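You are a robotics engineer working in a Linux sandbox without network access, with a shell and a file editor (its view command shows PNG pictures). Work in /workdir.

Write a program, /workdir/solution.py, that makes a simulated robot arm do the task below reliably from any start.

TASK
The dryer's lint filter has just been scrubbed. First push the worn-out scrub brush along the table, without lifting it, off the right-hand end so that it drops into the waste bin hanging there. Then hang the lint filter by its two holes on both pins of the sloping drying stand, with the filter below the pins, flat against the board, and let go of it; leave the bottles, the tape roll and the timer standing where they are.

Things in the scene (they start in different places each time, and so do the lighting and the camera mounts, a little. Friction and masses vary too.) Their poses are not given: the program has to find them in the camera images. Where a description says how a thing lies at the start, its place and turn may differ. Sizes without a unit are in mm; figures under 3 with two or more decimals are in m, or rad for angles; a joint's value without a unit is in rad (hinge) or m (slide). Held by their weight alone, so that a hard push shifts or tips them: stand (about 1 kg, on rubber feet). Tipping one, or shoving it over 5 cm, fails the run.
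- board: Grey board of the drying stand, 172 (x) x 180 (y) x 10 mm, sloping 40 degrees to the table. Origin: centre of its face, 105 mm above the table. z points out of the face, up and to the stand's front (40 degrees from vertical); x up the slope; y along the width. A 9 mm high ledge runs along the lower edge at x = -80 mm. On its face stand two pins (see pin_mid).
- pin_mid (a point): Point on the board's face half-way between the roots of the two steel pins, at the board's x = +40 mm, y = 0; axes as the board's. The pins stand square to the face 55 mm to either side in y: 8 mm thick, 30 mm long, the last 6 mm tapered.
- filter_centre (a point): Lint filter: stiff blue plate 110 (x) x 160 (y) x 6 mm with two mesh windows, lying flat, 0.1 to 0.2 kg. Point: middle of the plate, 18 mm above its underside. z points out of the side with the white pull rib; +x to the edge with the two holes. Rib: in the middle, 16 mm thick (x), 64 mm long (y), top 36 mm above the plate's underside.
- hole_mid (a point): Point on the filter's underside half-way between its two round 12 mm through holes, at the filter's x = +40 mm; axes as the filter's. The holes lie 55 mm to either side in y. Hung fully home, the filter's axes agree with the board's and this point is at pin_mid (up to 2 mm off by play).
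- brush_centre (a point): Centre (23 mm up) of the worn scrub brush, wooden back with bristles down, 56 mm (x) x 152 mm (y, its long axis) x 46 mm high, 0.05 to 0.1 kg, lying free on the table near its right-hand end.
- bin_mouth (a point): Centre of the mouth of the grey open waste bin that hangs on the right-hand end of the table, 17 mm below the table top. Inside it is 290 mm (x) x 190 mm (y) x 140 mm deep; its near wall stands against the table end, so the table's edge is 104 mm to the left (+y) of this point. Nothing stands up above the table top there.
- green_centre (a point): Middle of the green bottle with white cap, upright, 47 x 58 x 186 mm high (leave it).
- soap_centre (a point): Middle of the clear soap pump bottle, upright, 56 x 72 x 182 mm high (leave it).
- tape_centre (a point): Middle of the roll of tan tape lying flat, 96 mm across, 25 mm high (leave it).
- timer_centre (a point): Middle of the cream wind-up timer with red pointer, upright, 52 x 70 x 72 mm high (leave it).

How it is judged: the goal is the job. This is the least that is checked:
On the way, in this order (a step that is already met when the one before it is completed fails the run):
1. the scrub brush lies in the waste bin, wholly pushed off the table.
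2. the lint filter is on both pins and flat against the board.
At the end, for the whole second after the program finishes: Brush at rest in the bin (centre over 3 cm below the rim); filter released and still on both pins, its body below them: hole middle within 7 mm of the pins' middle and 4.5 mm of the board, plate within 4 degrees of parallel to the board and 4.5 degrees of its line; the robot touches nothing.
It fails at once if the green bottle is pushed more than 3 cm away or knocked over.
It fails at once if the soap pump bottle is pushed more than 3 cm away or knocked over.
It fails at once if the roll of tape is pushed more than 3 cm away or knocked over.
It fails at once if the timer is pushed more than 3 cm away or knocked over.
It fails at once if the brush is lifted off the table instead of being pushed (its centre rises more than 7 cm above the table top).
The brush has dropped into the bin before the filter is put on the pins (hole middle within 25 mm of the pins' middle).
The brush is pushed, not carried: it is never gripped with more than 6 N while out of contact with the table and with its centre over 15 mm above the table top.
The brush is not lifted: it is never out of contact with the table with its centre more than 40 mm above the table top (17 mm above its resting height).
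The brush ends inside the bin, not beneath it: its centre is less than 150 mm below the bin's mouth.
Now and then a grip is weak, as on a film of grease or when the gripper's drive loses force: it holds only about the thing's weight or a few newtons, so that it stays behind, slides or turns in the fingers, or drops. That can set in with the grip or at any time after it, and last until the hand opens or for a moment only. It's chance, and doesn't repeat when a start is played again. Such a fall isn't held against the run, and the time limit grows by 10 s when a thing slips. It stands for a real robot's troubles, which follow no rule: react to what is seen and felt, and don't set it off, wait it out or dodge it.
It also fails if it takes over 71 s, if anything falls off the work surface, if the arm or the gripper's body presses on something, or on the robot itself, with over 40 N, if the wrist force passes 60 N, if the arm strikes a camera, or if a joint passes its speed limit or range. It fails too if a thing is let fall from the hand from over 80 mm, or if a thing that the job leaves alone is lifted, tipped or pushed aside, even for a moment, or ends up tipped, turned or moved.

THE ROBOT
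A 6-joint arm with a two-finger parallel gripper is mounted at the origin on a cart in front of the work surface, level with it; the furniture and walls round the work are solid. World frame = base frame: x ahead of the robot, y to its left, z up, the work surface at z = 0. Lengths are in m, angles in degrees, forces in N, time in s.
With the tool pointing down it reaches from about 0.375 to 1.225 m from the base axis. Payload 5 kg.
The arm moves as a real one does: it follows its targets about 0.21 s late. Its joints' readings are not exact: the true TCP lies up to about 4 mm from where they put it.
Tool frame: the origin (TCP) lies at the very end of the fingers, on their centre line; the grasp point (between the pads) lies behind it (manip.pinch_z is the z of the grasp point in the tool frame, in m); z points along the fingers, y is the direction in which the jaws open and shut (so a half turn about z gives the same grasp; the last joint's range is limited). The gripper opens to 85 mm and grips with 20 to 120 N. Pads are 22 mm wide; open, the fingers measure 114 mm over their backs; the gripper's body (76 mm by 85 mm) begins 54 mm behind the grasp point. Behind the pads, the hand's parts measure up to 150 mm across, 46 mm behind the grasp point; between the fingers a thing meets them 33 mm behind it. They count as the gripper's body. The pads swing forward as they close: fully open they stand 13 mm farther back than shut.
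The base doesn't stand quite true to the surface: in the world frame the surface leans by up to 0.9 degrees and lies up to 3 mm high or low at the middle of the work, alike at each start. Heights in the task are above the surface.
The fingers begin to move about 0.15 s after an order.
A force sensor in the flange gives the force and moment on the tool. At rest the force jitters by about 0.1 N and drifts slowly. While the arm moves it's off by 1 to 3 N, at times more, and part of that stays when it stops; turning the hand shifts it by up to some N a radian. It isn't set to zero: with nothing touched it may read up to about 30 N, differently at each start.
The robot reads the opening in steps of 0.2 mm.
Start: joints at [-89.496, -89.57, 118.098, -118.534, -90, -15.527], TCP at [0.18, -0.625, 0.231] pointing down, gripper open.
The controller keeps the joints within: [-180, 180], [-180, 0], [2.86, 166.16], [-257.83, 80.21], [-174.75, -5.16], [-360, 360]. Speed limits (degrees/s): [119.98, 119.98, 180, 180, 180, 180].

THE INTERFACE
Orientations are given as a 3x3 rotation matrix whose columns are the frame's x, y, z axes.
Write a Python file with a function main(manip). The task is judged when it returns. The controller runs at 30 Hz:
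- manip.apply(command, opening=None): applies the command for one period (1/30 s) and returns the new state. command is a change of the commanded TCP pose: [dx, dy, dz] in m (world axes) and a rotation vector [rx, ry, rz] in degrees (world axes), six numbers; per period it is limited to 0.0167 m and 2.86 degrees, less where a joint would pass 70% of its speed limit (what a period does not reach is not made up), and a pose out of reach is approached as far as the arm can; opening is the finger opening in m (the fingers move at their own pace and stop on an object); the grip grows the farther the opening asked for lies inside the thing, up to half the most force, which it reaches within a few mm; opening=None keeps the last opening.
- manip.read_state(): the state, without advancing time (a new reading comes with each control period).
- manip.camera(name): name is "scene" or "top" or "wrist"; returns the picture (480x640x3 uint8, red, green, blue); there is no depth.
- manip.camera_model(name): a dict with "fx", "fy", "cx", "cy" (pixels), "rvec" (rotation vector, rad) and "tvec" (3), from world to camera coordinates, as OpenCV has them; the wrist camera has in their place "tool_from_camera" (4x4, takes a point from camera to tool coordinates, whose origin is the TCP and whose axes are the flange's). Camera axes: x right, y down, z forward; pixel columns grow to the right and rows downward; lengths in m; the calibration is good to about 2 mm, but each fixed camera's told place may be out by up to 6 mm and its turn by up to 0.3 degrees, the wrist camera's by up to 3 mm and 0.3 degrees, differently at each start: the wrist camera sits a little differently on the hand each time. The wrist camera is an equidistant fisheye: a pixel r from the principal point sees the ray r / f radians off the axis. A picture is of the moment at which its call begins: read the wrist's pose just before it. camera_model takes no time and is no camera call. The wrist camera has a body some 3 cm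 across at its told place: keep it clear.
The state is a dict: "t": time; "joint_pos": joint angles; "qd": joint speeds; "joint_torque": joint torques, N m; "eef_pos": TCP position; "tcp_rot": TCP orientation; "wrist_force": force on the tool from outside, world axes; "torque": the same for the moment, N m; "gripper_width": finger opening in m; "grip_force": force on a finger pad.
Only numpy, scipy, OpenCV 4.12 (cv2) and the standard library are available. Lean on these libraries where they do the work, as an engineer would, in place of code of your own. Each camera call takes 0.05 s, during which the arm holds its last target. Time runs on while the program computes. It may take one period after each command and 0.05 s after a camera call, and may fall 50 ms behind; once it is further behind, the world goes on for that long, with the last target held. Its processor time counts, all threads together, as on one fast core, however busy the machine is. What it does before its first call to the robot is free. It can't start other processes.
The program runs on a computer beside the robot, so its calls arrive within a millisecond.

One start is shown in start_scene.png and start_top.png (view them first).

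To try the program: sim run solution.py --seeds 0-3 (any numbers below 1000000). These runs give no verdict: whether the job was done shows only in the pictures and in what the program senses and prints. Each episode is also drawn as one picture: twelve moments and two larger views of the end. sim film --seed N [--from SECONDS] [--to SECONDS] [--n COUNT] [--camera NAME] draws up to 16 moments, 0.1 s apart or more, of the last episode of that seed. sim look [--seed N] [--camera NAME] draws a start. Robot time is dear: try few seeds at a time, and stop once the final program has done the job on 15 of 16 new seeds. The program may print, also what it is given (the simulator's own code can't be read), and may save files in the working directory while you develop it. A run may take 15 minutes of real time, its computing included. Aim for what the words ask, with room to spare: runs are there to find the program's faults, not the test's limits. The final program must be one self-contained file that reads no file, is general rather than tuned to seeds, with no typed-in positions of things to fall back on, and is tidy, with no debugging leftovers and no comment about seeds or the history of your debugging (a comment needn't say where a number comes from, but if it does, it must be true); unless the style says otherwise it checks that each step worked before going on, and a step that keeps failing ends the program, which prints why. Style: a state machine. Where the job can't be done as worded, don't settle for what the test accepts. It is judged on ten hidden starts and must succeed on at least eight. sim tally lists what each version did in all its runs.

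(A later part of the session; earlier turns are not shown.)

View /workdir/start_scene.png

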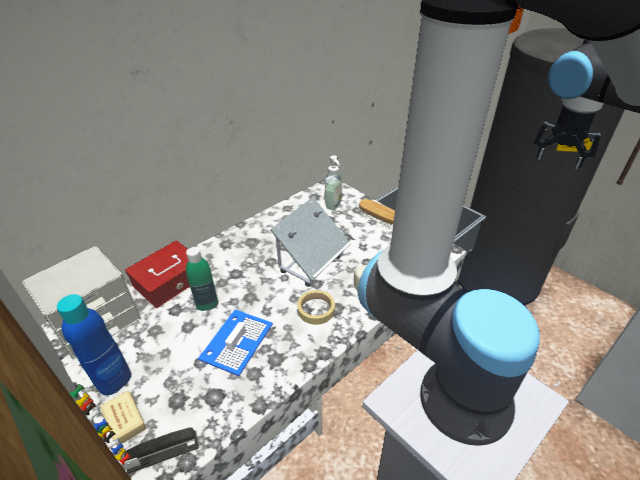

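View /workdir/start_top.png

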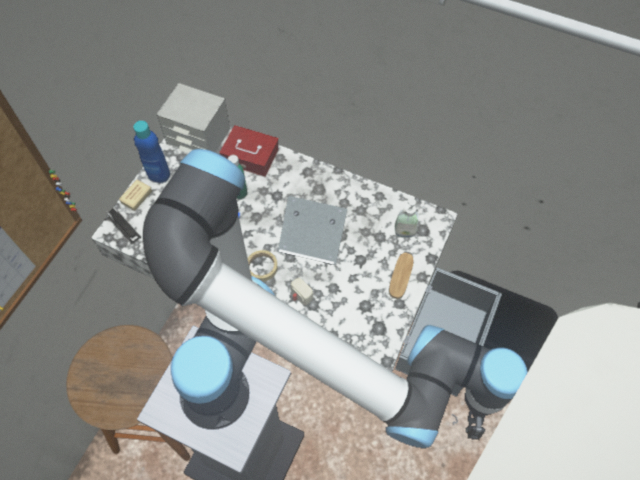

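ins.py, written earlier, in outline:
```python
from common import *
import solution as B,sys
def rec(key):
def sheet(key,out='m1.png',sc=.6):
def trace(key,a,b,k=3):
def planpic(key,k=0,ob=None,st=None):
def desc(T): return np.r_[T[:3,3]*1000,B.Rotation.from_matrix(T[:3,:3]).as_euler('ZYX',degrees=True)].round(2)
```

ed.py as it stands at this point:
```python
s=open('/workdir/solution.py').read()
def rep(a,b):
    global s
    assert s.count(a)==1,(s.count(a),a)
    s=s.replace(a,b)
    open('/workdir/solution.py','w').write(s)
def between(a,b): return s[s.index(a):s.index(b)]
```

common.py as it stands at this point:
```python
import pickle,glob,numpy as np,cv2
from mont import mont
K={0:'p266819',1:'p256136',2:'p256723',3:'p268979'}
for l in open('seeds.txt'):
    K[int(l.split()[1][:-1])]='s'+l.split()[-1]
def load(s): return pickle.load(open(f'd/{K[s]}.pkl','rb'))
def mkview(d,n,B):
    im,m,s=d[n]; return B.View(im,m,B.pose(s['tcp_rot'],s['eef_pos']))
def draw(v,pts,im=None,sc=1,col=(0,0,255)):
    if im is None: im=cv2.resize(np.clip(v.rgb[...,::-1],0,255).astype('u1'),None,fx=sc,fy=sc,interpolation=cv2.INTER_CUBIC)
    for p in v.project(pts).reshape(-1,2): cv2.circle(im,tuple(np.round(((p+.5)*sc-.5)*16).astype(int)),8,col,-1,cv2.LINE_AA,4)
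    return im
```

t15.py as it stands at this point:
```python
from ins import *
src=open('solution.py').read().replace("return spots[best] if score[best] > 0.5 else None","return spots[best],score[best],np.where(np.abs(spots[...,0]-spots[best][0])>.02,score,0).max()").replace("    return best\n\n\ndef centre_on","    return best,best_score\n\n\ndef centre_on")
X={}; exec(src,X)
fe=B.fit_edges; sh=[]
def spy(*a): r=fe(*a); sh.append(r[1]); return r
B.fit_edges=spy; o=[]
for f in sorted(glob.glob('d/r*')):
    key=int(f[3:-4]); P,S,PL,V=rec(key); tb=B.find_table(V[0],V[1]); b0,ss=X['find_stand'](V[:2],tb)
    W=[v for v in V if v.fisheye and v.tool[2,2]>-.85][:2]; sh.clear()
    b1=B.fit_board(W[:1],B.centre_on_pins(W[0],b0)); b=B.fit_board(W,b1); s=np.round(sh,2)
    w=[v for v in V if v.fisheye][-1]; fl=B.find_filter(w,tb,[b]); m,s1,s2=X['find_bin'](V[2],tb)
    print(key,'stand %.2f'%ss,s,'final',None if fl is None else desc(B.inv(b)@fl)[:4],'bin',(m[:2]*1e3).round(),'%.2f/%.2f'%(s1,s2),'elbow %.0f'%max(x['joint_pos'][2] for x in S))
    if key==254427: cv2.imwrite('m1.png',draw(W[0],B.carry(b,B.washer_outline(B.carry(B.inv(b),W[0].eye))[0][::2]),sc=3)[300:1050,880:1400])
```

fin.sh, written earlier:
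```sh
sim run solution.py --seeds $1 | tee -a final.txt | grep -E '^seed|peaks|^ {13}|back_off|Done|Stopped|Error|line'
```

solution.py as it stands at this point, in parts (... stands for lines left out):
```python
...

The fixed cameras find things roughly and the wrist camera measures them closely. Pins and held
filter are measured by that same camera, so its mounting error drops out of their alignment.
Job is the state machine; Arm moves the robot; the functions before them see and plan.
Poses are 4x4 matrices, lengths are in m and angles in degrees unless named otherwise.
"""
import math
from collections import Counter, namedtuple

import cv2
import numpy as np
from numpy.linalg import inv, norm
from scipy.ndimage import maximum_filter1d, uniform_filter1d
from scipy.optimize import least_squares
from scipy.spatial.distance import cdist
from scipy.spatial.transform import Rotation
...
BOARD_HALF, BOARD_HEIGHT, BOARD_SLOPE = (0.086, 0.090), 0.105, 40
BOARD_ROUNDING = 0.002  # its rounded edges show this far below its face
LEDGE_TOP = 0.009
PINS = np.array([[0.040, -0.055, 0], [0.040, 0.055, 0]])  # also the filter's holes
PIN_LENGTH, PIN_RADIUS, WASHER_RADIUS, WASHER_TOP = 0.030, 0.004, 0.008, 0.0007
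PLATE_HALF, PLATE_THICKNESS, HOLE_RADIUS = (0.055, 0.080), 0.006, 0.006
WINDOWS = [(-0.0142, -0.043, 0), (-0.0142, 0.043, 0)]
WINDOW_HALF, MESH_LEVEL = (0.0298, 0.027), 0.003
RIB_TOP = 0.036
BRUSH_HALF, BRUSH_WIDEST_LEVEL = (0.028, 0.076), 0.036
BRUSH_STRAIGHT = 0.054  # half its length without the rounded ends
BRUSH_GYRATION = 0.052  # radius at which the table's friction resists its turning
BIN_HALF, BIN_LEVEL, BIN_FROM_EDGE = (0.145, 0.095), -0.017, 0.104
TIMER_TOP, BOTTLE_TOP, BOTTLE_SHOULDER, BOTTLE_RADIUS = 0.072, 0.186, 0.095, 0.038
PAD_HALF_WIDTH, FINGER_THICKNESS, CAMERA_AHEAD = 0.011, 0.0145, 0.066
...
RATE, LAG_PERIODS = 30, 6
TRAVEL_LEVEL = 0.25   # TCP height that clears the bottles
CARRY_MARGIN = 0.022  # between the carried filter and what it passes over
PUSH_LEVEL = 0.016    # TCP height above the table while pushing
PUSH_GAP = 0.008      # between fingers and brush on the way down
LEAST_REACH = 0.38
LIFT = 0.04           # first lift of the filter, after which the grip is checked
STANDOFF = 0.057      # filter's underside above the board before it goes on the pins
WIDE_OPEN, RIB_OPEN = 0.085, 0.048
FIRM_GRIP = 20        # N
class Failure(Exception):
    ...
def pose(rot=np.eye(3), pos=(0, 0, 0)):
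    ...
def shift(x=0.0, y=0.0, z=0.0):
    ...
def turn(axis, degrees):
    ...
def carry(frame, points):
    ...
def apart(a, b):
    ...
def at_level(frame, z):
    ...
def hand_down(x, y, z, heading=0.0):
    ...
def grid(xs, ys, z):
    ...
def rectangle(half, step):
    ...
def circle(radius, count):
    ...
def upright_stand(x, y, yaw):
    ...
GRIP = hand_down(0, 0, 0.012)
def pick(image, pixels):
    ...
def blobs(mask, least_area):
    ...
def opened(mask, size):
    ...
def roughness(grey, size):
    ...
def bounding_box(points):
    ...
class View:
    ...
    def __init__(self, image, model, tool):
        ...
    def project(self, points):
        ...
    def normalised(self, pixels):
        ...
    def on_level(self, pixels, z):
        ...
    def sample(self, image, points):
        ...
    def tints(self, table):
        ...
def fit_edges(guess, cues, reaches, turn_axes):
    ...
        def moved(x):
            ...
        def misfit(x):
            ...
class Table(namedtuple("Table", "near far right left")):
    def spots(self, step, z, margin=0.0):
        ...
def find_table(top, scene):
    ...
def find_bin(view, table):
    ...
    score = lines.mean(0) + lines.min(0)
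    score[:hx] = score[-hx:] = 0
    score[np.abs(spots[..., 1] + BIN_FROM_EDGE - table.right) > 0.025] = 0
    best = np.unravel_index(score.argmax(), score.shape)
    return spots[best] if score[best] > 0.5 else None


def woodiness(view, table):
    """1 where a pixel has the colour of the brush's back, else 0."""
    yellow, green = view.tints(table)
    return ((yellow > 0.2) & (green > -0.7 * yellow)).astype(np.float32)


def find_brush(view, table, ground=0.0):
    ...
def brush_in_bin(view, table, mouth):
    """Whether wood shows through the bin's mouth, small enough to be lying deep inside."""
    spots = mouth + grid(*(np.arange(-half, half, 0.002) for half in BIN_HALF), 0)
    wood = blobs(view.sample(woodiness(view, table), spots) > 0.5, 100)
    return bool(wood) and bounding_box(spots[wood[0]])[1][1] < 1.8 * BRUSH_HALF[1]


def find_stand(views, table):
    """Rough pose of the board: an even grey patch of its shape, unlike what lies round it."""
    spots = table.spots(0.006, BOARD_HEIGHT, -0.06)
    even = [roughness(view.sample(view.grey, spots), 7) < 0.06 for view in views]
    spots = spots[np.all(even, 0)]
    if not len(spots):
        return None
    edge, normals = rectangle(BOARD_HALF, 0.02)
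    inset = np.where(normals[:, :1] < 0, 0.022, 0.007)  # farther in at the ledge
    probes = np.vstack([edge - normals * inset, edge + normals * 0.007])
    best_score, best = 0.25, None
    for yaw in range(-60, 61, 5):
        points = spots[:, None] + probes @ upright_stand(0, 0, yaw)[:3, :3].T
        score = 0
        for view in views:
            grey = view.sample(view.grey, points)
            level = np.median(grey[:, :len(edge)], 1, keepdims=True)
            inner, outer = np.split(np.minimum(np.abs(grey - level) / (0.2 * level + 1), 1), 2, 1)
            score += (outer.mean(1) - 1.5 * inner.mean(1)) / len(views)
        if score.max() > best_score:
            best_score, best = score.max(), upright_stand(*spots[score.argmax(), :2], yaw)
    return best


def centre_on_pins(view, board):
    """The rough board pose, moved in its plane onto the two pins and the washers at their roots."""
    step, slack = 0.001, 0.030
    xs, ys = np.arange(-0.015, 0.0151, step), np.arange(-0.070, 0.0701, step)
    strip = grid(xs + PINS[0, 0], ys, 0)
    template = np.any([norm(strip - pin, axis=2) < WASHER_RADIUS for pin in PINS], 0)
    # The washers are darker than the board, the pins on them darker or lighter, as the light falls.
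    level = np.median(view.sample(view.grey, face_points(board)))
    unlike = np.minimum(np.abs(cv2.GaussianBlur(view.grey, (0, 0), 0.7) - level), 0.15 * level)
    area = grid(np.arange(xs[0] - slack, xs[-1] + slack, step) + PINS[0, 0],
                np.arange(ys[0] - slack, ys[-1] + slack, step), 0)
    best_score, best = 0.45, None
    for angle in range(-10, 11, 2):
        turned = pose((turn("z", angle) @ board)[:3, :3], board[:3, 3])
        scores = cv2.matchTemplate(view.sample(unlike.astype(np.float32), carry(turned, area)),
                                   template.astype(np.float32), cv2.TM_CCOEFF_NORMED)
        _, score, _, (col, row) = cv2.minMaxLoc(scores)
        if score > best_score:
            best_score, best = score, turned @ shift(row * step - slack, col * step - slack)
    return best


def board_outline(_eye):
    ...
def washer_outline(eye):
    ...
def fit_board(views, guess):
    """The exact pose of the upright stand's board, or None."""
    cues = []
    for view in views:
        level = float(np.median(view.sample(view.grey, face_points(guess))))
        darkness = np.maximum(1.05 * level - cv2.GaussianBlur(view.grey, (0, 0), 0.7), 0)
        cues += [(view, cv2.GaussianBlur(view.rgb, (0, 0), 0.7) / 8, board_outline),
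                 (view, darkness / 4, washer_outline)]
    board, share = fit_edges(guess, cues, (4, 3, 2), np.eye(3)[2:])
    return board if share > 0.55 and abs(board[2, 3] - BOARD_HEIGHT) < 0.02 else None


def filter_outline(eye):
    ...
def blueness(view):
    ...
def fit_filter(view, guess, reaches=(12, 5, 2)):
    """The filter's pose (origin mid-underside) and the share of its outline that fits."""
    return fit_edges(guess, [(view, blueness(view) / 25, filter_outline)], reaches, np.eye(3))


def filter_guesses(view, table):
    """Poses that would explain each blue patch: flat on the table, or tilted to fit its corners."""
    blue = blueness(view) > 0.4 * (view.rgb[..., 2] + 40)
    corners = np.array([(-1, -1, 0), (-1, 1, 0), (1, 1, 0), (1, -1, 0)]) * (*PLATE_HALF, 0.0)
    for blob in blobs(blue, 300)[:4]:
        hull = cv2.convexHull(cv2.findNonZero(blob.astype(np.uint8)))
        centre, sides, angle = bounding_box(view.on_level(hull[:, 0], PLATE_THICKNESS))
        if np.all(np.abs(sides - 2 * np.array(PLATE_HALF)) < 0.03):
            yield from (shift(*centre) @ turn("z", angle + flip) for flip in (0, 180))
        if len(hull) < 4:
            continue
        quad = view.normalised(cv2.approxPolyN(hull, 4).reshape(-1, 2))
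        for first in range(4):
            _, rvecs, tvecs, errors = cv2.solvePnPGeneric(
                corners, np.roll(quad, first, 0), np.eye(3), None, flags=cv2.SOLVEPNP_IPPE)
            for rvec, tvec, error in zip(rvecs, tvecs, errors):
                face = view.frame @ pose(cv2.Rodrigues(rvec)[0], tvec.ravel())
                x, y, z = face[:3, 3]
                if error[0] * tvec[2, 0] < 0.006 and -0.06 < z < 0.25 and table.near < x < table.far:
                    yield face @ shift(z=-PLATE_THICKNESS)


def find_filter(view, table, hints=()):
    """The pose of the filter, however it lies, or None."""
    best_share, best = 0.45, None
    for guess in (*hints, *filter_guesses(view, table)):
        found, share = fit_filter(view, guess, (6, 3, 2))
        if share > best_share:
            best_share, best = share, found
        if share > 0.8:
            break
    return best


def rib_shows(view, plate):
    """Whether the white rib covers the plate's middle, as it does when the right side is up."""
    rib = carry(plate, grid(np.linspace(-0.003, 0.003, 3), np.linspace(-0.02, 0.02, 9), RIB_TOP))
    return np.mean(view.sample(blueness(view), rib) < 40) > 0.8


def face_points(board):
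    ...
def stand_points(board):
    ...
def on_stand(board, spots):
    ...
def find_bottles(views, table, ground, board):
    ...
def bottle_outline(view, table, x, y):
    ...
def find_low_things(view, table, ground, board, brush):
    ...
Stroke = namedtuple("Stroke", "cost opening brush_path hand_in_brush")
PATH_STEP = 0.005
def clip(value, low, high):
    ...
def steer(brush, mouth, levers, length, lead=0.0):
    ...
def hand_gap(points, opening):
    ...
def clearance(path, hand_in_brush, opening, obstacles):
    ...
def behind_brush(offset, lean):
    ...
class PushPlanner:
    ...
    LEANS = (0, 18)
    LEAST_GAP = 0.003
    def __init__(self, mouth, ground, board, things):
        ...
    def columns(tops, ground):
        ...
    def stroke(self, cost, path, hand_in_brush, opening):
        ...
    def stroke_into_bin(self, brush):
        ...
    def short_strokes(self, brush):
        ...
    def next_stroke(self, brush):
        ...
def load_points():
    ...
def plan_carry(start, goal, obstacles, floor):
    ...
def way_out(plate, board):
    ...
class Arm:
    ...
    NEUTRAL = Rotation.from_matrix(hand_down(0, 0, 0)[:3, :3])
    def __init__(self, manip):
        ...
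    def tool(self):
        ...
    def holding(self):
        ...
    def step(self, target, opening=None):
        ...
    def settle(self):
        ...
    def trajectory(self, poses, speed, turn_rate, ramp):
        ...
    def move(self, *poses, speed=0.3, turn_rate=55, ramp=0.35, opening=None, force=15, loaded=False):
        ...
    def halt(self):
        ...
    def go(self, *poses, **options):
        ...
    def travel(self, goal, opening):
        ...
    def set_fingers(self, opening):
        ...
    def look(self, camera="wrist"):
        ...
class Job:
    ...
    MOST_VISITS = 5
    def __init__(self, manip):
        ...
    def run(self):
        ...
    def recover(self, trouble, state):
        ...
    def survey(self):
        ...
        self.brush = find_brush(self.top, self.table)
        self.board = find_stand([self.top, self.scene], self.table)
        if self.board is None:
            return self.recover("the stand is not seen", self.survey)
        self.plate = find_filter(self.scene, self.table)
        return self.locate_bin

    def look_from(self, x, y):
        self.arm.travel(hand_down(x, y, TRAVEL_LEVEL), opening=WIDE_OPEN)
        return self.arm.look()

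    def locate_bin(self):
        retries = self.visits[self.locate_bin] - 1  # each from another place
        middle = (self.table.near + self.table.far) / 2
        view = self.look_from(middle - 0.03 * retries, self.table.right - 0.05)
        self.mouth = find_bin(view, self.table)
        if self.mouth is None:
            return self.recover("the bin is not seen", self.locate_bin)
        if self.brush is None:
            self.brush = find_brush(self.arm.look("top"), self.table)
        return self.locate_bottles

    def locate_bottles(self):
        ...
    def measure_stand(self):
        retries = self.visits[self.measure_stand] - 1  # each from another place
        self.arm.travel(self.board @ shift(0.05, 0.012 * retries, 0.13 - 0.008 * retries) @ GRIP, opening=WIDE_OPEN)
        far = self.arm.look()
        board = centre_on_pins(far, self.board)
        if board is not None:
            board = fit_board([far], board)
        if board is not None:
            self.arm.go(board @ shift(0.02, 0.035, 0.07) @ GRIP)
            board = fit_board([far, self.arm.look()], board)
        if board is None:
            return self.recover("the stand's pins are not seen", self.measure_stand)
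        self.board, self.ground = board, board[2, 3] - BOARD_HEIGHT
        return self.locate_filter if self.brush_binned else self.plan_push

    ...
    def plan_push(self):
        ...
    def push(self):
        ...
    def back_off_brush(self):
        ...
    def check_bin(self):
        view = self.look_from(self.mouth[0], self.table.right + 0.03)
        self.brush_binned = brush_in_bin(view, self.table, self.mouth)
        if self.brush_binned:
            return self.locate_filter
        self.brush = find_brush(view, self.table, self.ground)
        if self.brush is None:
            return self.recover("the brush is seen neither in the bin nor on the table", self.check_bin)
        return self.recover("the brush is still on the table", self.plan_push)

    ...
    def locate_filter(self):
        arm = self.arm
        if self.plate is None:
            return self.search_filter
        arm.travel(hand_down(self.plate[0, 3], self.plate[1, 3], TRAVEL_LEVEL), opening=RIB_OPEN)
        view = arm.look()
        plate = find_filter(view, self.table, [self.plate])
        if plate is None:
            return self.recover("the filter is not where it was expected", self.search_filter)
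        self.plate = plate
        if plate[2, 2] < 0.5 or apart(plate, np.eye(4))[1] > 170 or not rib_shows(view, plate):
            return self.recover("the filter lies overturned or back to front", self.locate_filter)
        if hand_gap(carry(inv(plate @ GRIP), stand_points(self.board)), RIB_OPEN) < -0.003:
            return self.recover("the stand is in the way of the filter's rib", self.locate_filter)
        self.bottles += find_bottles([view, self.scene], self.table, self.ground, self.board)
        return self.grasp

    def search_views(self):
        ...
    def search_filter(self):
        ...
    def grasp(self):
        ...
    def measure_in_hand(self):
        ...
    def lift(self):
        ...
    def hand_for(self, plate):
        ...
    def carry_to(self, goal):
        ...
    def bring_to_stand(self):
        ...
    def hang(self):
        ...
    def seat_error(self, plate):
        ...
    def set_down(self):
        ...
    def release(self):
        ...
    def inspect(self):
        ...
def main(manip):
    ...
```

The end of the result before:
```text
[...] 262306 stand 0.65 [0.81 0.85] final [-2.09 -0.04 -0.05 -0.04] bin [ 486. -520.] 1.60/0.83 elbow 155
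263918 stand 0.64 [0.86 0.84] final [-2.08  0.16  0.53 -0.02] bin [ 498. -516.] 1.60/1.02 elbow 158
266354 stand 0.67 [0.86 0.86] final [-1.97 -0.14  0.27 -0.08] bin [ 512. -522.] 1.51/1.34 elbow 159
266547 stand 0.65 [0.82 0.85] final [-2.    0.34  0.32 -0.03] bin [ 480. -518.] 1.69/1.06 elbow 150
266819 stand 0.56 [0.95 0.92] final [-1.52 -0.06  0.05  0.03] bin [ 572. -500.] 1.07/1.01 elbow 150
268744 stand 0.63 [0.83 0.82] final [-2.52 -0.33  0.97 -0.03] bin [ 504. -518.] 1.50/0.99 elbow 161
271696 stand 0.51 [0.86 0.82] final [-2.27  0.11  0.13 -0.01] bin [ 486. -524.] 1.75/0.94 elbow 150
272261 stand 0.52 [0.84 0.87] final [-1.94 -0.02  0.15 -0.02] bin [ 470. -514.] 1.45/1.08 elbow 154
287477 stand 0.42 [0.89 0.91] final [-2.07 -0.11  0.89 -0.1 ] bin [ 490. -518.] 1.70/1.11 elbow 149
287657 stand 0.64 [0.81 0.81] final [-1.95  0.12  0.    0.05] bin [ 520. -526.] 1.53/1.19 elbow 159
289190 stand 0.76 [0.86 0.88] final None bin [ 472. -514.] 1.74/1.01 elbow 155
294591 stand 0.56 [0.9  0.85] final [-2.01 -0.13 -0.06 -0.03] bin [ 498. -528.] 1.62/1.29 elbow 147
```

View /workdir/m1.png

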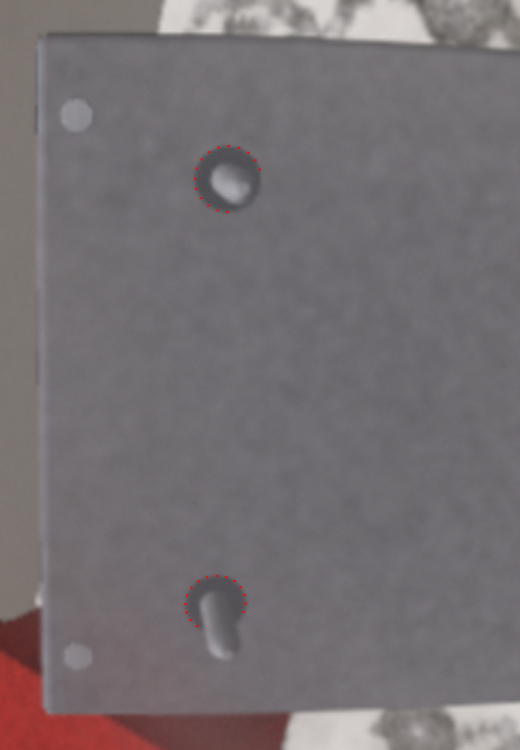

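```bash
cd /workdir; md5sum solution.py; sh fin.sh 301,302 | grep -v drawn; sh fin.sh 400-403 | grep -v drawn
```

```text
4fd56746e90ca51247f184217aca6a48  solution.py
seed 301: ran (53.64 s, 0.24 s of it while the program computed)
  peaks (forces smoothed over 0.04 s; joint_speed as a share of its limit): {'wrist_N': 1.29, 'joint_speed': 0.38}
             the filter is not where it was expected
             the filter is not where it was expected
             the filter is not where it was expected
             the filter is not where it was expected
             the filter is not where it was expected
    Stopped: locate_filter keeps failing: the filter is not where it was expected.
seed 302: ran (37.08 s, 0.25 s of it while the program computed)
  peaks (forces smoothed over 0.04 s; joint_speed as a share of its limit): {'wrist_N': 10.43, 'joint_speed': 0.4}
             holes 1.9 mm from the pins' axes and 0.2 mm from the board, plate turned 0.2 degrees
    Done: the brush is in the bin and the filter hangs on both pins.
seed 400: ran (38.77 s, 0.13 s of it while the program computed)
  peaks (forces smoothed over 0.04 s; joint_speed as a share of its limit): {'wrist_N': 11.93, 'joint_speed': 0.45}
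             holes 2.0 mm from the pins' axes and 0.1 mm from the board, plate turned 0.5 degrees
    Done: the brush is in the bin and the filter hangs on both pins.
seed 401: ran (41.07 s, 0.32 s of it while the program computed)
  peaks (forces smoothed over 0.04 s; joint_speed as a share of its limit): {'wrist_N': 8.26, 'joint_speed': 0.43}
             holes 2.2 mm from the pins' axes and 0.8 mm from the board, plate turned 0.4 degrees
    Done: the brush is in the bin and the filter hangs on both pins.
seed 402: ran (38.31 s, 0.17 s of it while the program computed)
  peaks (forces smoothed over 0.04 s; joint_speed as a share of its limit): {'wrist_N': 7.46, 'joint_speed': 0.39}
             holes 1.9 mm from the pins' axes and 0.3 mm from the board, plate turned 0.4 degrees
    Done: the brush is in the bin and the filter hangs on both pins.
seed 403: ran (36.93 s, 0.18 s of it while the program computed)
  peaks (forces smoothed over 0.04 s; joint_speed as a share of its limit): {'wrist_N': 9.0, 'joint_speed': 0.41}
             holes 2.1 mm from the pins' axes and 0.5 mm from the board, plate turned 0.7 degrees
    Done: the brush is in the bin and the filter hangs on both pins.
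```

```bash
cd /workdir; (cat solution.py; echo; echo "Job.MOST_VISITS=1"; cat rec_tail.py) > dev.py; sim run dev.py --seeds 301 | grep -E '^seed|Stop'; python3 - <<'E'
from ins import *
P,S,PL,V=rec(254427); tb=B.find_table(V[0],V[1]); w=[v for v in V if v.fisheye and v.tool[1,3]>.12][0]
h=B.find_filter(V[1],tb); print(desc(h))
for g in [h,*B.filter_guesses(w,tb)]: f,s=B.fit_filter(w,g,(6,3,2)); print(desc(g),desc(f),s)
blue=B.blueness(w) > 0.4 * (w.rgb[..., 2] + 40)
cv2.imwrite('m1.png',np.hstack([w.rgb[...,::-1].astype('u1'),np.dstack([blue*255]*3).astype('u1')]))
for f in sorted(glob.glob('d/r*')):
    P,S,PL,V=rec(int(f[3:-4])); W=[v for v in V if v.fisheye and v.tool[1,3]>.12][:1]+[V[1]]; r=[]
    for w in W:
        q=B.blueness(w)/(w.rgb[...,2]+40); m=B.blobs(q>.2,300)
        tb=B.find_table(V[0],V[1]); h=B.find_filter(V[1],tb); pts=B.carry(h,B.grid(np.linspace(.025,.03,3),np.linspace(-.07,.07,15),.006))
        r.append((np.percentile(w.sample(q,pts),[25,50]).round(2).tolist(),np.median(w.sample(w.rgb,pts).reshape(-1,3),0).round().tolist()))
    print(f,r)
E
```

View /workdir/m1.png

```text
seed 301: ran (28.08 s, 0.2 s of it while the program computed)
    Stopped: locate_filter keeps failing: the filter is not where it was expected.
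seed 301 drawn, picture: /workdir/pics/film_79_301.png
[450.34 307.99 -14.9   21.9    0.35  -1.35]
[450.34 307.99 -14.9   21.9    0.35  -1.35] [446.45 303.79  -2.52  22.45   8.02  -0.35] 0.4166666666666667
d/r251997.pkl [([0.65, 0.66], [39.0, 113.0, 189.0]), ([0.1, 0.75], [24.0, 99.0, 214.0])]
d/r254427.pkl [([0.29, 0.3], [115.0, 129.0, 181.0]), ([0.59, 0.59], [61.0, 103.0, 209.0])]
d/r255741.pkl [([0.52, 0.52], [60.0, 101.0, 170.0]), ([0.6, 0.61], [57.0, 105.0, 207.0])]
d/r257869.pkl [([0.62, 0.63], [41.0, 103.0, 178.0]), ([0.65, 0.66], [52.0, 114.0, 229.0])]
d/r258247.pkl [([0.58, 0.59], [55.0, 115.0, 188.0]), ([0.16, 0.61], [54.0, 104.0, 206.0])]
d/r261624.pkl [([0.6, 0.63], [39.0, 103.0, 177.0]), ([-0.01, 0.61], [57.0, 108.0, 211.0])]
d/r261658.pkl [([0.62, 0.64], [55.0, 141.0, 230.0]), ([0.29, 0.78], [23.0, 123.0, 247.0])]
d/r262306.pkl [([0.71, 0.72], [18.0, 85.0, 165.0]), ([0.38, 0.71], [11.0, 51.0, 131.0])]
d/r263918.pkl [([0.58, 0.59], [63.0, 127.0, 213.0]), ([0.79, 0.79], [20.0, 125.0, 251.0])]
d/r266354.pkl [([0.7, 0.73], [19.0, 89.0, 174.0]), ([0.07, 0.74], [27.0, 96.0, 221.0])]
d/r266547.pkl [([0.67, 0.69], [38.0, 123.0, 215.0]), ([0.08, 0.69], [50.0, 123.0, 246.0])]
d/r266819.pkl [([0.67, 0.68], [29.0, 94.0, 174.0]), ([0.64, 0.64], [54.0, 108.0, 221.0])]
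d/r268744.pkl [([0.51, 0.52], [78.0, 130.0, 208.0]), ([0.74, 0.77], [23.0, 106.0, 235.0])]
d/r271696.pkl [([0.59, 0.61], [41.0, 89.0, 164.0]), ([0.01, 0.71], [31.0, 92.0, 208.0])]
d/r272261.pkl [([0.73, 0.74], [23.0, 104.0, 198.0]), ([-0.01, 0.76], [17.0, 79.0, 198.0])]
d/r287477.pkl [([0.62, 0.63], [54.0, 129.0, 213.0]), ([0.65, 0.66], [54.0, 116.0, 232.0])]
d/r287657.pkl [([0.63, 0.64], [48.0, 116.0, 204.0]), ([0.69, 0.69], [40.0, 96.0, 215.0])]
d/r289190.pkl [([0.78, 0.79], [18.0, 110.0, 230.0])]
d/r294591.pkl [([0.69, 0.7], [33.0, 117.0, 203.0]), ([0.79, 0.8], [15.0, 103.0, 230.0])]
```

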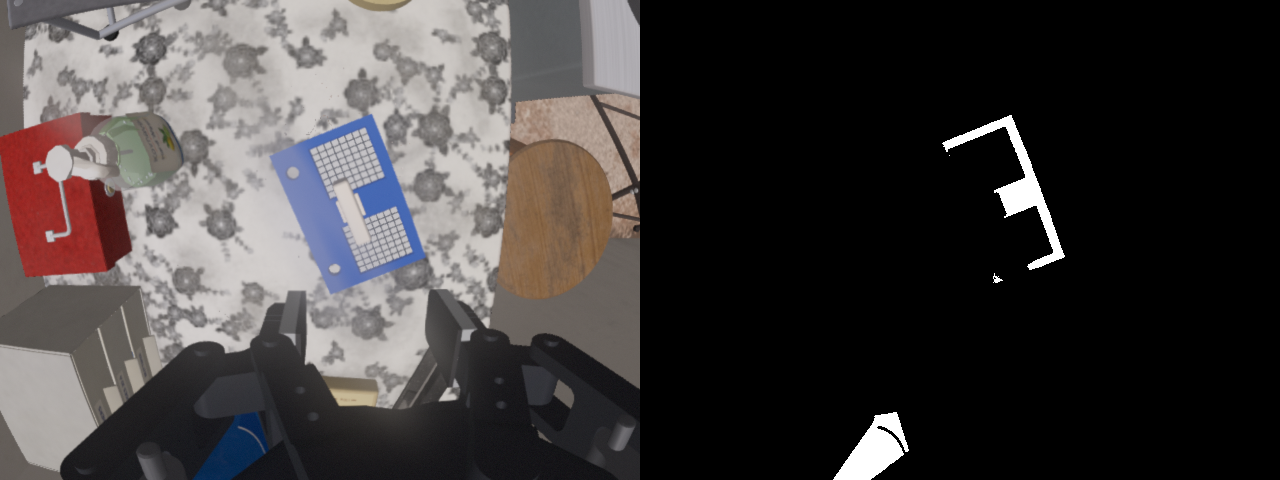

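```bash
cd /workdir; python3 - <<'E'
from ed import *
rep('''    blue = blueness(view) > 0.4 * (view.rgb[..., 2] + 40)
''','''    blue = blueness(view) / (view.rgb[..., 2] + 40)
''')
rep('''    for blob in blobs(blue, 300)[:4]:
''','''    # Haze on the lens pales the blue, hence the lower bounds.
    for blob in (blob for least in (0.4, 0.2, 0.1) for blob in blobs(blue > least, 300)[:4]):
''')
rep("blueness(view) / 25","blueness(view) / 12")
rep("    for guess in (*hints, *filter_guesses(view, table)):","    for guess in chain(hints, filter_guesses(view, table)):")
rep("from collections import Counter, namedtuple\n","from collections import Counter, namedtuple\nfrom itertools import chain\n")
rep("rib) < 40)","rib) < 25)")
rep(between("def woodiness","def find_stand"),'''def wooden(view, table, spots, least):
    """Which spots have the hue of the brush's back, and at least that much colour."""
    yellow, green = (view.sample(tint, spots) for tint in view.tints(table))
    return (yellow > least) & (green > -0.7 * yellow)


def find_brush(view, table, ground=0.0):
    """(x, y, heading) of the brush; heading is that of the long side's normal towards the bin."""
    spots = table.spots(0.002, ground + BRUSH_WIDEST_LEVEL, 0.03)
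    for least in (0.12, 0.2, 0.07):
        for blob in blobs(opened(wooden(view, table, spots, least), 3), 1200):
            centre, sides, angle = bounding_box(spots[blob])
            if np.all(np.abs(sides - 2 * np.array(BRUSH_HALF)) < (0.012, 0.02)):
                return np.array([*centre, angle % 180 - 90])
    return None


def brush_in_bin(view, table, mouth):
    """Whether wood shows through the bin's mouth, small enough to be lying deep inside."""
    spots = mouth + grid(*(np.arange(0.01 - half, half - 0.01, 0.002) for half in BIN_HALF), 0)
    for least in (0.2, 0.12):
        wood = blobs(wooden(view, table, spots, least), 100)
        if wood:
            return bounding_box(spots[wood[0]])[1][1] < 1.8 * BRUSH_HALF[1]
    return False


''')
rep('''    def look_from(self, x, y):
''','''    def dodge(self, state):
        """A sideways step that differs with each visit of a state, for a fresh view on a retry."""
        return (0, 0.04, -0.03, 0.06, 0.02)[self.visits[state] - 1]

    def look_from(self, x, y):
'''.replace("dodge","side_step"))
rep('''        retries = self.visits[self.locate_bin] - 1  # each from another place
''','')
rep("middle - 0.03 * retries","middle - self.side_step(self.locate_bin)")
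rep('''        retries = self.visits[self.measure_stand] - 1  # each from another place
        self.arm.travel(self.board @ shift(0.05, 0.012 * retries, 0.13 - 0.008 * retries) @ GRIP, opening=WIDE_OPEN)
''','''        viewpoint = shift(0.05, self.side_step(self.measure_stand), 0.13)
        self.arm.travel(self.board @ viewpoint @ GRIP, opening=WIDE_OPEN)
''')
rep('''        view = self.look_from(self.mouth[0], self.table.right + 0.03)
        self.brush_binned''','''        view = self.look_from(self.mouth[0] + self.side_step(self.check_bin), self.table.right + 0.03)
        self.brush_binned''')
rep('''        arm.travel(hand_down(self.plate[0, 3], self.plate[1, 3], TRAVEL_LEVEL), opening=RIB_OPEN)
''','''        x, y = self.plate[:2, 3]
        arm.travel(hand_down(x + self.side_step(self.locate_filter), y, TRAVEL_LEVEL), opening=RIB_OPEN)
''')
E
cat > t16.py <<'E'
from ins import *
import copy,sys,collections
rng=np.random.default_rng(int(sys.argv[1])); bad=collections.Counter(); n=collections.Counter(); worst=collections.defaultdict(float)
def haze(v,c,a,s):
    w=copy.copy(v); yy,xx=np.mgrid[:480,:640]; A=(a*np.exp(-((xx-c[0])**2+(yy-c[1])**2)/2/s**2))[...,None].astype('f')
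    w.rgb=(v.rgb*(1-A)+A*np.float32([203,198,196])); w.grey=cv2.cvtColor(w.rgb,cv2.COLOR_RGB2GRAY); return w
def chk(name,err,tol,key):
    n[name]+=1
    if err is None or err>tol: bad[name]+=1; print(key,name,err)
    else: worst[name]=max(worst[name],round(float(err),4))
holes=lambda a,b:None if a is None else np.linalg.norm((B.carry(B.inv(b)@a,B.PINS)-B.PINS)[:,:2],axis=1).max()
for f in sorted(glob.glob('d/r*')):
    key=int(f[3:-4]); P,S,PL,V=rec(key); tb=B.find_table(V[0],V[1]); b0=B.find_stand(V[:2],tb)
    if B.find_brush(V[0],tb) is None: print(key,'top brush none')
    if key in (261624,266819): continue
    c=(rng.uniform(220,430),rng.uniform(80,280)); a=0 if key==254427 else .6; H=lambda v:haze(v,c,a,80)
    m=B.find_bin(V[2],tb); m2=B.find_bin(H(V[2]),tb); chk('bin',None if m2 is None else np.linalg.norm(m-m2),.012,key)
    W=[v for v in V if v.fisheye and v.tool[2,2]>-.85][:2]; b=B.fit_board(W,B.fit_board(W[:1],B.centre_on_pins(W[0],b0))); g=b[2,3]-.105
    HW=[H(v) for v in W]; x=B.centre_on_pins(HW[0],b0); x=None if x is None else B.fit_board(HW[:1],x); x=None if x is None else B.fit_board(HW,x); chk('board',holes(x,b),.001,key)
    seen=False;first=True
    for p,v in zip(P,V):
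        if not v.fisheye: continue
        w=p[3]['gripper_width']; t=v.tool
        if t[1,3]<-.05 and t[2,2]<-.94 and t[1,3]>-.37 and not seen and t[0,3]<.64:
            br=B.find_brush(v,tb,g)
            if br is not None and abs(br[0]-t[0,3])<.06: r=B.find_brush(H(v),tb,g); chk('brush',None if r is None else np.linalg.norm(r[:2]-br[:2]),.003,key)
            elif t[2,3]<.03: print(key,'clean brush missed')
        if abs(t[1,3]-tb.right-.03)<.005 and t[2,3]>.24 and not seen: seen=True; chk('inbin',0 if B.brush_in_bin(H(v),tb,m) and B.brush_in_bin(v,tb,m) else None,1,key)
        if t[1,3]>.12 and t[2,3]>.24 and first:
            first=False; h=B.find_filter(V[1],tb); fl=B.find_filter(v,tb,[h]); x=B.find_filter(H(v),tb,[h]); chk('filter',holes(x,fl) if x is not None and B.rib_shows(H(v),x) else None,.003,key)
        if .012<w<.018:
            x0,s0=B.fit_filter(v,t@B.inv(B.GRIP))
            if s0>.45: x,s=B.fit_filter(H(v),t@B.inv(B.GRIP)); chk('inhand',holes(x,x0) if s>.4 else None,.001,key)
    chk('empty',None if B.brush_in_bin(H(V[2]),tb,m) else 0,1,key)
print(dict(n),dict(bad),dict(worst))
E
for i in 1 2 3 4; do OMP_NUM_THREADS=1 python3 t16.py $i > o$i.txt 2>&1 & done; wait; cat o?.txt
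python3 - <<'E'
from common import *
import solution as B
r=[]
for s in range(24):
    v=[mkview(load(s)[0],n,B) for n in ('top','scene')]; tb=B.find_table(*v); b=B.find_brush(v[0],tb); f=B.find_filter(v[1],tb); r.append((None if b is None else b[:2].round(2).tolist(),f[:2,3].round(2).tolist()))
print(r)
E
```

```text
255741 board None
257869 board None
258247 board None
263918 board None
263918 brush 0.007488455426308078
266354 board None
268744 board None
271696 board None
272261 bin 0.01200000000000001
287477 board None
289190 board None
{'bin': 17, 'board': 17, 'brush': 63, 'inbin': 16, 'filter': 16, 'inhand': 90, 'empty': 17} {'board': 9, 'brush': 1, 'bin': 1} {'bin': 0.0082, 'board': 0.0002, 'brush': 0.0015, 'inbin': 0.0, 'filter': 0.0, 'inhand': 0.0, 'empty': 0.0}
255741 board None
261658 board None
262306 board None
263918 board None
268744 brush 0.0033037020795295725
272261 board None
287477 board None
{'bin': 17, 'board': 17, 'brush': 63, 'inbin': 16, 'filter': 16, 'inhand': 90, 'empty': 17} {'board': 6, 'brush': 1} {'bin': 0.0089, 'board': 0.0003, 'brush': 0.0012, 'inbin': 0.0, 'filter': 0.0002, 'inhand': 0.0, 'empty': 0.0}
255741 brush 0.004031422128572469
258247 board None
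262306 board None
263918 board None
266354 board None
266547 board None
271696 board None
272261 bin 0.01200000000000001
287477 board None
289190 board None
294591 board None
{'bin': 17, 'board': 17, 'brush': 63, 'inbin': 16, 'filter': 16, 'inhand': 90, 'empty': 17} {'brush': 1, 'board': 9, 'bin': 1} {'bin': 0.0089, 'board': 0.0001, 'brush': 0.001, 'inbin': 0.0, 'filter': 0.0001, 'inhand': 0.0, 'empty': 0.0}
255741 board None
257869 board None
262306 board None
268744 board None
271696 board None
272261 board None
287477 board None
287657 board None
289190 board None
{'bin': 17, 'board': 17, 'brush': 63, 'inbin': 16, 'filter': 16, 'inhand': 90, 'empty': 17} {'board': 9} {'bin': 0.0082, 'board': 0.0, 'brush': 0.0013, 'inbin': 0.0, 'filter': 0.0002, 'inhand': 0.0, 'empty': 0.0}
[([0.52, -0.3], [0.49, 0.34]), ([0.52, -0.2], [0.47, 0.26]), ([0.44, -0.14], [0.49, 0.27]), ([0.49, -0.17], [0.38, 0.27]), ([0.38, -0.18], [0.39, 0.26]), ([0.44, -0.29], [0.37, 0.28]), ([0.43, -0.27], [0.41, 0.24]), ([0.36, -0.3], [0.46, 0.35]), ([0.43, -0.21], [0.4, 0.21]), ([0.4, -0.19], [0.47, 0.3]), ([0.54, -0.16], [0.44, 0.32]), ([0.43, -0.19], [0.56, 0.2]), ([0.47, -0.26], [0.52, 0.31]), ([0.48, -0.26], [0.46, 0.24]), ([0.54, -0.16], [0.44, 0.25]), ([0.45, -0.23], [0.45, 0.28]), ([0.45, -0.27], [0.41, 0.37]), ([0.51, -0.21], [0.39, 0.25]), ([0.4, -0.16], [0.5, 0.27]), ([0.43, -0.32], [0.47, 0.31]), ([0.38, -0.27], [0.53, 0.16]), ([0.6, -0.21], [0.45, 0.36]), ([0.51, -0.21], [0.43, 0.27]), ([0.41, -0.21], [0.42, 0.38])]
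```

```bash
cd /workdir; python3 - <<'E'
from ed import *
rep('''def centre_on_pins(''','''def darkness(view):
    """By what share each pixel is darker than its surroundings."""
    around = cv2.medianBlur(view.grey.astype(np.uint8), 61).astype(np.float32)
    return (around - cv2.GaussianBlur(view.grey, (0, 0), 0.7)) / (around + 1)


def centre_on_pins(''')
rep('''    level = np.median(view.sample(view.grey, face_points(board)))
    unlike = np.minimum(np.abs(cv2.GaussianBlur(view.grey, (0, 0), 0.7) - level), 0.15 * level)
''','''    unlike = np.minimum(np.abs(darkness(view)), 0.12)
''')
rep("unlike.astype(np.float32)","unlike")
rep('''        level = float(np.median(view.sample(view.grey, face_points(guess))))
        darkness = np.maximum(1.05 * level - cv2.GaussianBlur(view.grey, (0, 0), 0.7), 0)
''','')
rep("(view, darkness / 4, washer_outline)","(view, 35 * np.maximum(darkness(view), -0.05), washer_outline)")
rep("(0, 0), 0.7) / 8, board_outline","(0, 0), 0.7) / 6, board_outline")
E
for i in 1 2 3 4; do OMP_NUM_THREADS=1 python3 t16.py $i > o$i.txt 2>&1 & done; wait; cat o?.txt; python3 t15.py | cut -c1-80; awk 'length>118{print FNR": "length}' solution.py
```

```text
263918 brush 0.007488455426308078
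272261 bin 0.01200000000000001
{'bin': 17, 'board': 17, 'brush': 63, 'inbin': 16, 'filter': 16, 'inhand': 90, 'empty': 17} {'brush': 1, 'bin': 1} {'bin': 0.0082, 'board': 0.0001, 'brush': 0.0015, 'inbin': 0.0, 'filter': 0.0, 'inhand': 0.0, 'empty': 0.0}
268744 brush 0.0033037020795295725
{'bin': 17, 'board': 17, 'brush': 63, 'inbin': 16, 'filter': 16, 'inhand': 90, 'empty': 17} {'brush': 1} {'bin': 0.0089, 'board': 0.0, 'brush': 0.0012, 'inbin': 0.0, 'filter': 0.0002, 'inhand': 0.0, 'empty': 0.0}
255741 brush 0.004031422128572469
272261 bin 0.01200000000000001
{'bin': 17, 'board': 17, 'brush': 63, 'inbin': 16, 'filter': 16, 'inhand': 90, 'empty': 17} {'brush': 1, 'bin': 1} {'bin': 0.0089, 'board': 0.0, 'brush': 0.001, 'inbin': 0.0, 'filter': 0.0001, 'inhand': 0.0, 'empty': 0.0}
{'bin': 17, 'board': 17, 'brush': 63, 'inbin': 16, 'filter': 16, 'inhand': 90, 'empty': 17} {} {'bin': 0.0082, 'board': 0.0, 'brush': 0.0013, 'inbin': 0.0, 'filter': 0.0002, 'inhand': 0.0, 'empty': 0.0}
Traceback (most recent call last):
  File "/workdir/t15.py", line 8, in <module>
    key=int(f[3:-4]); P,S,PL,V=rec(key); tb=B.find_table(V[0],V[1]); b0,ss=X['find_stand'](V[:2],tb)
                                                                     ^^^^^
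ValueError: too many values to unpack (expected 2)
```

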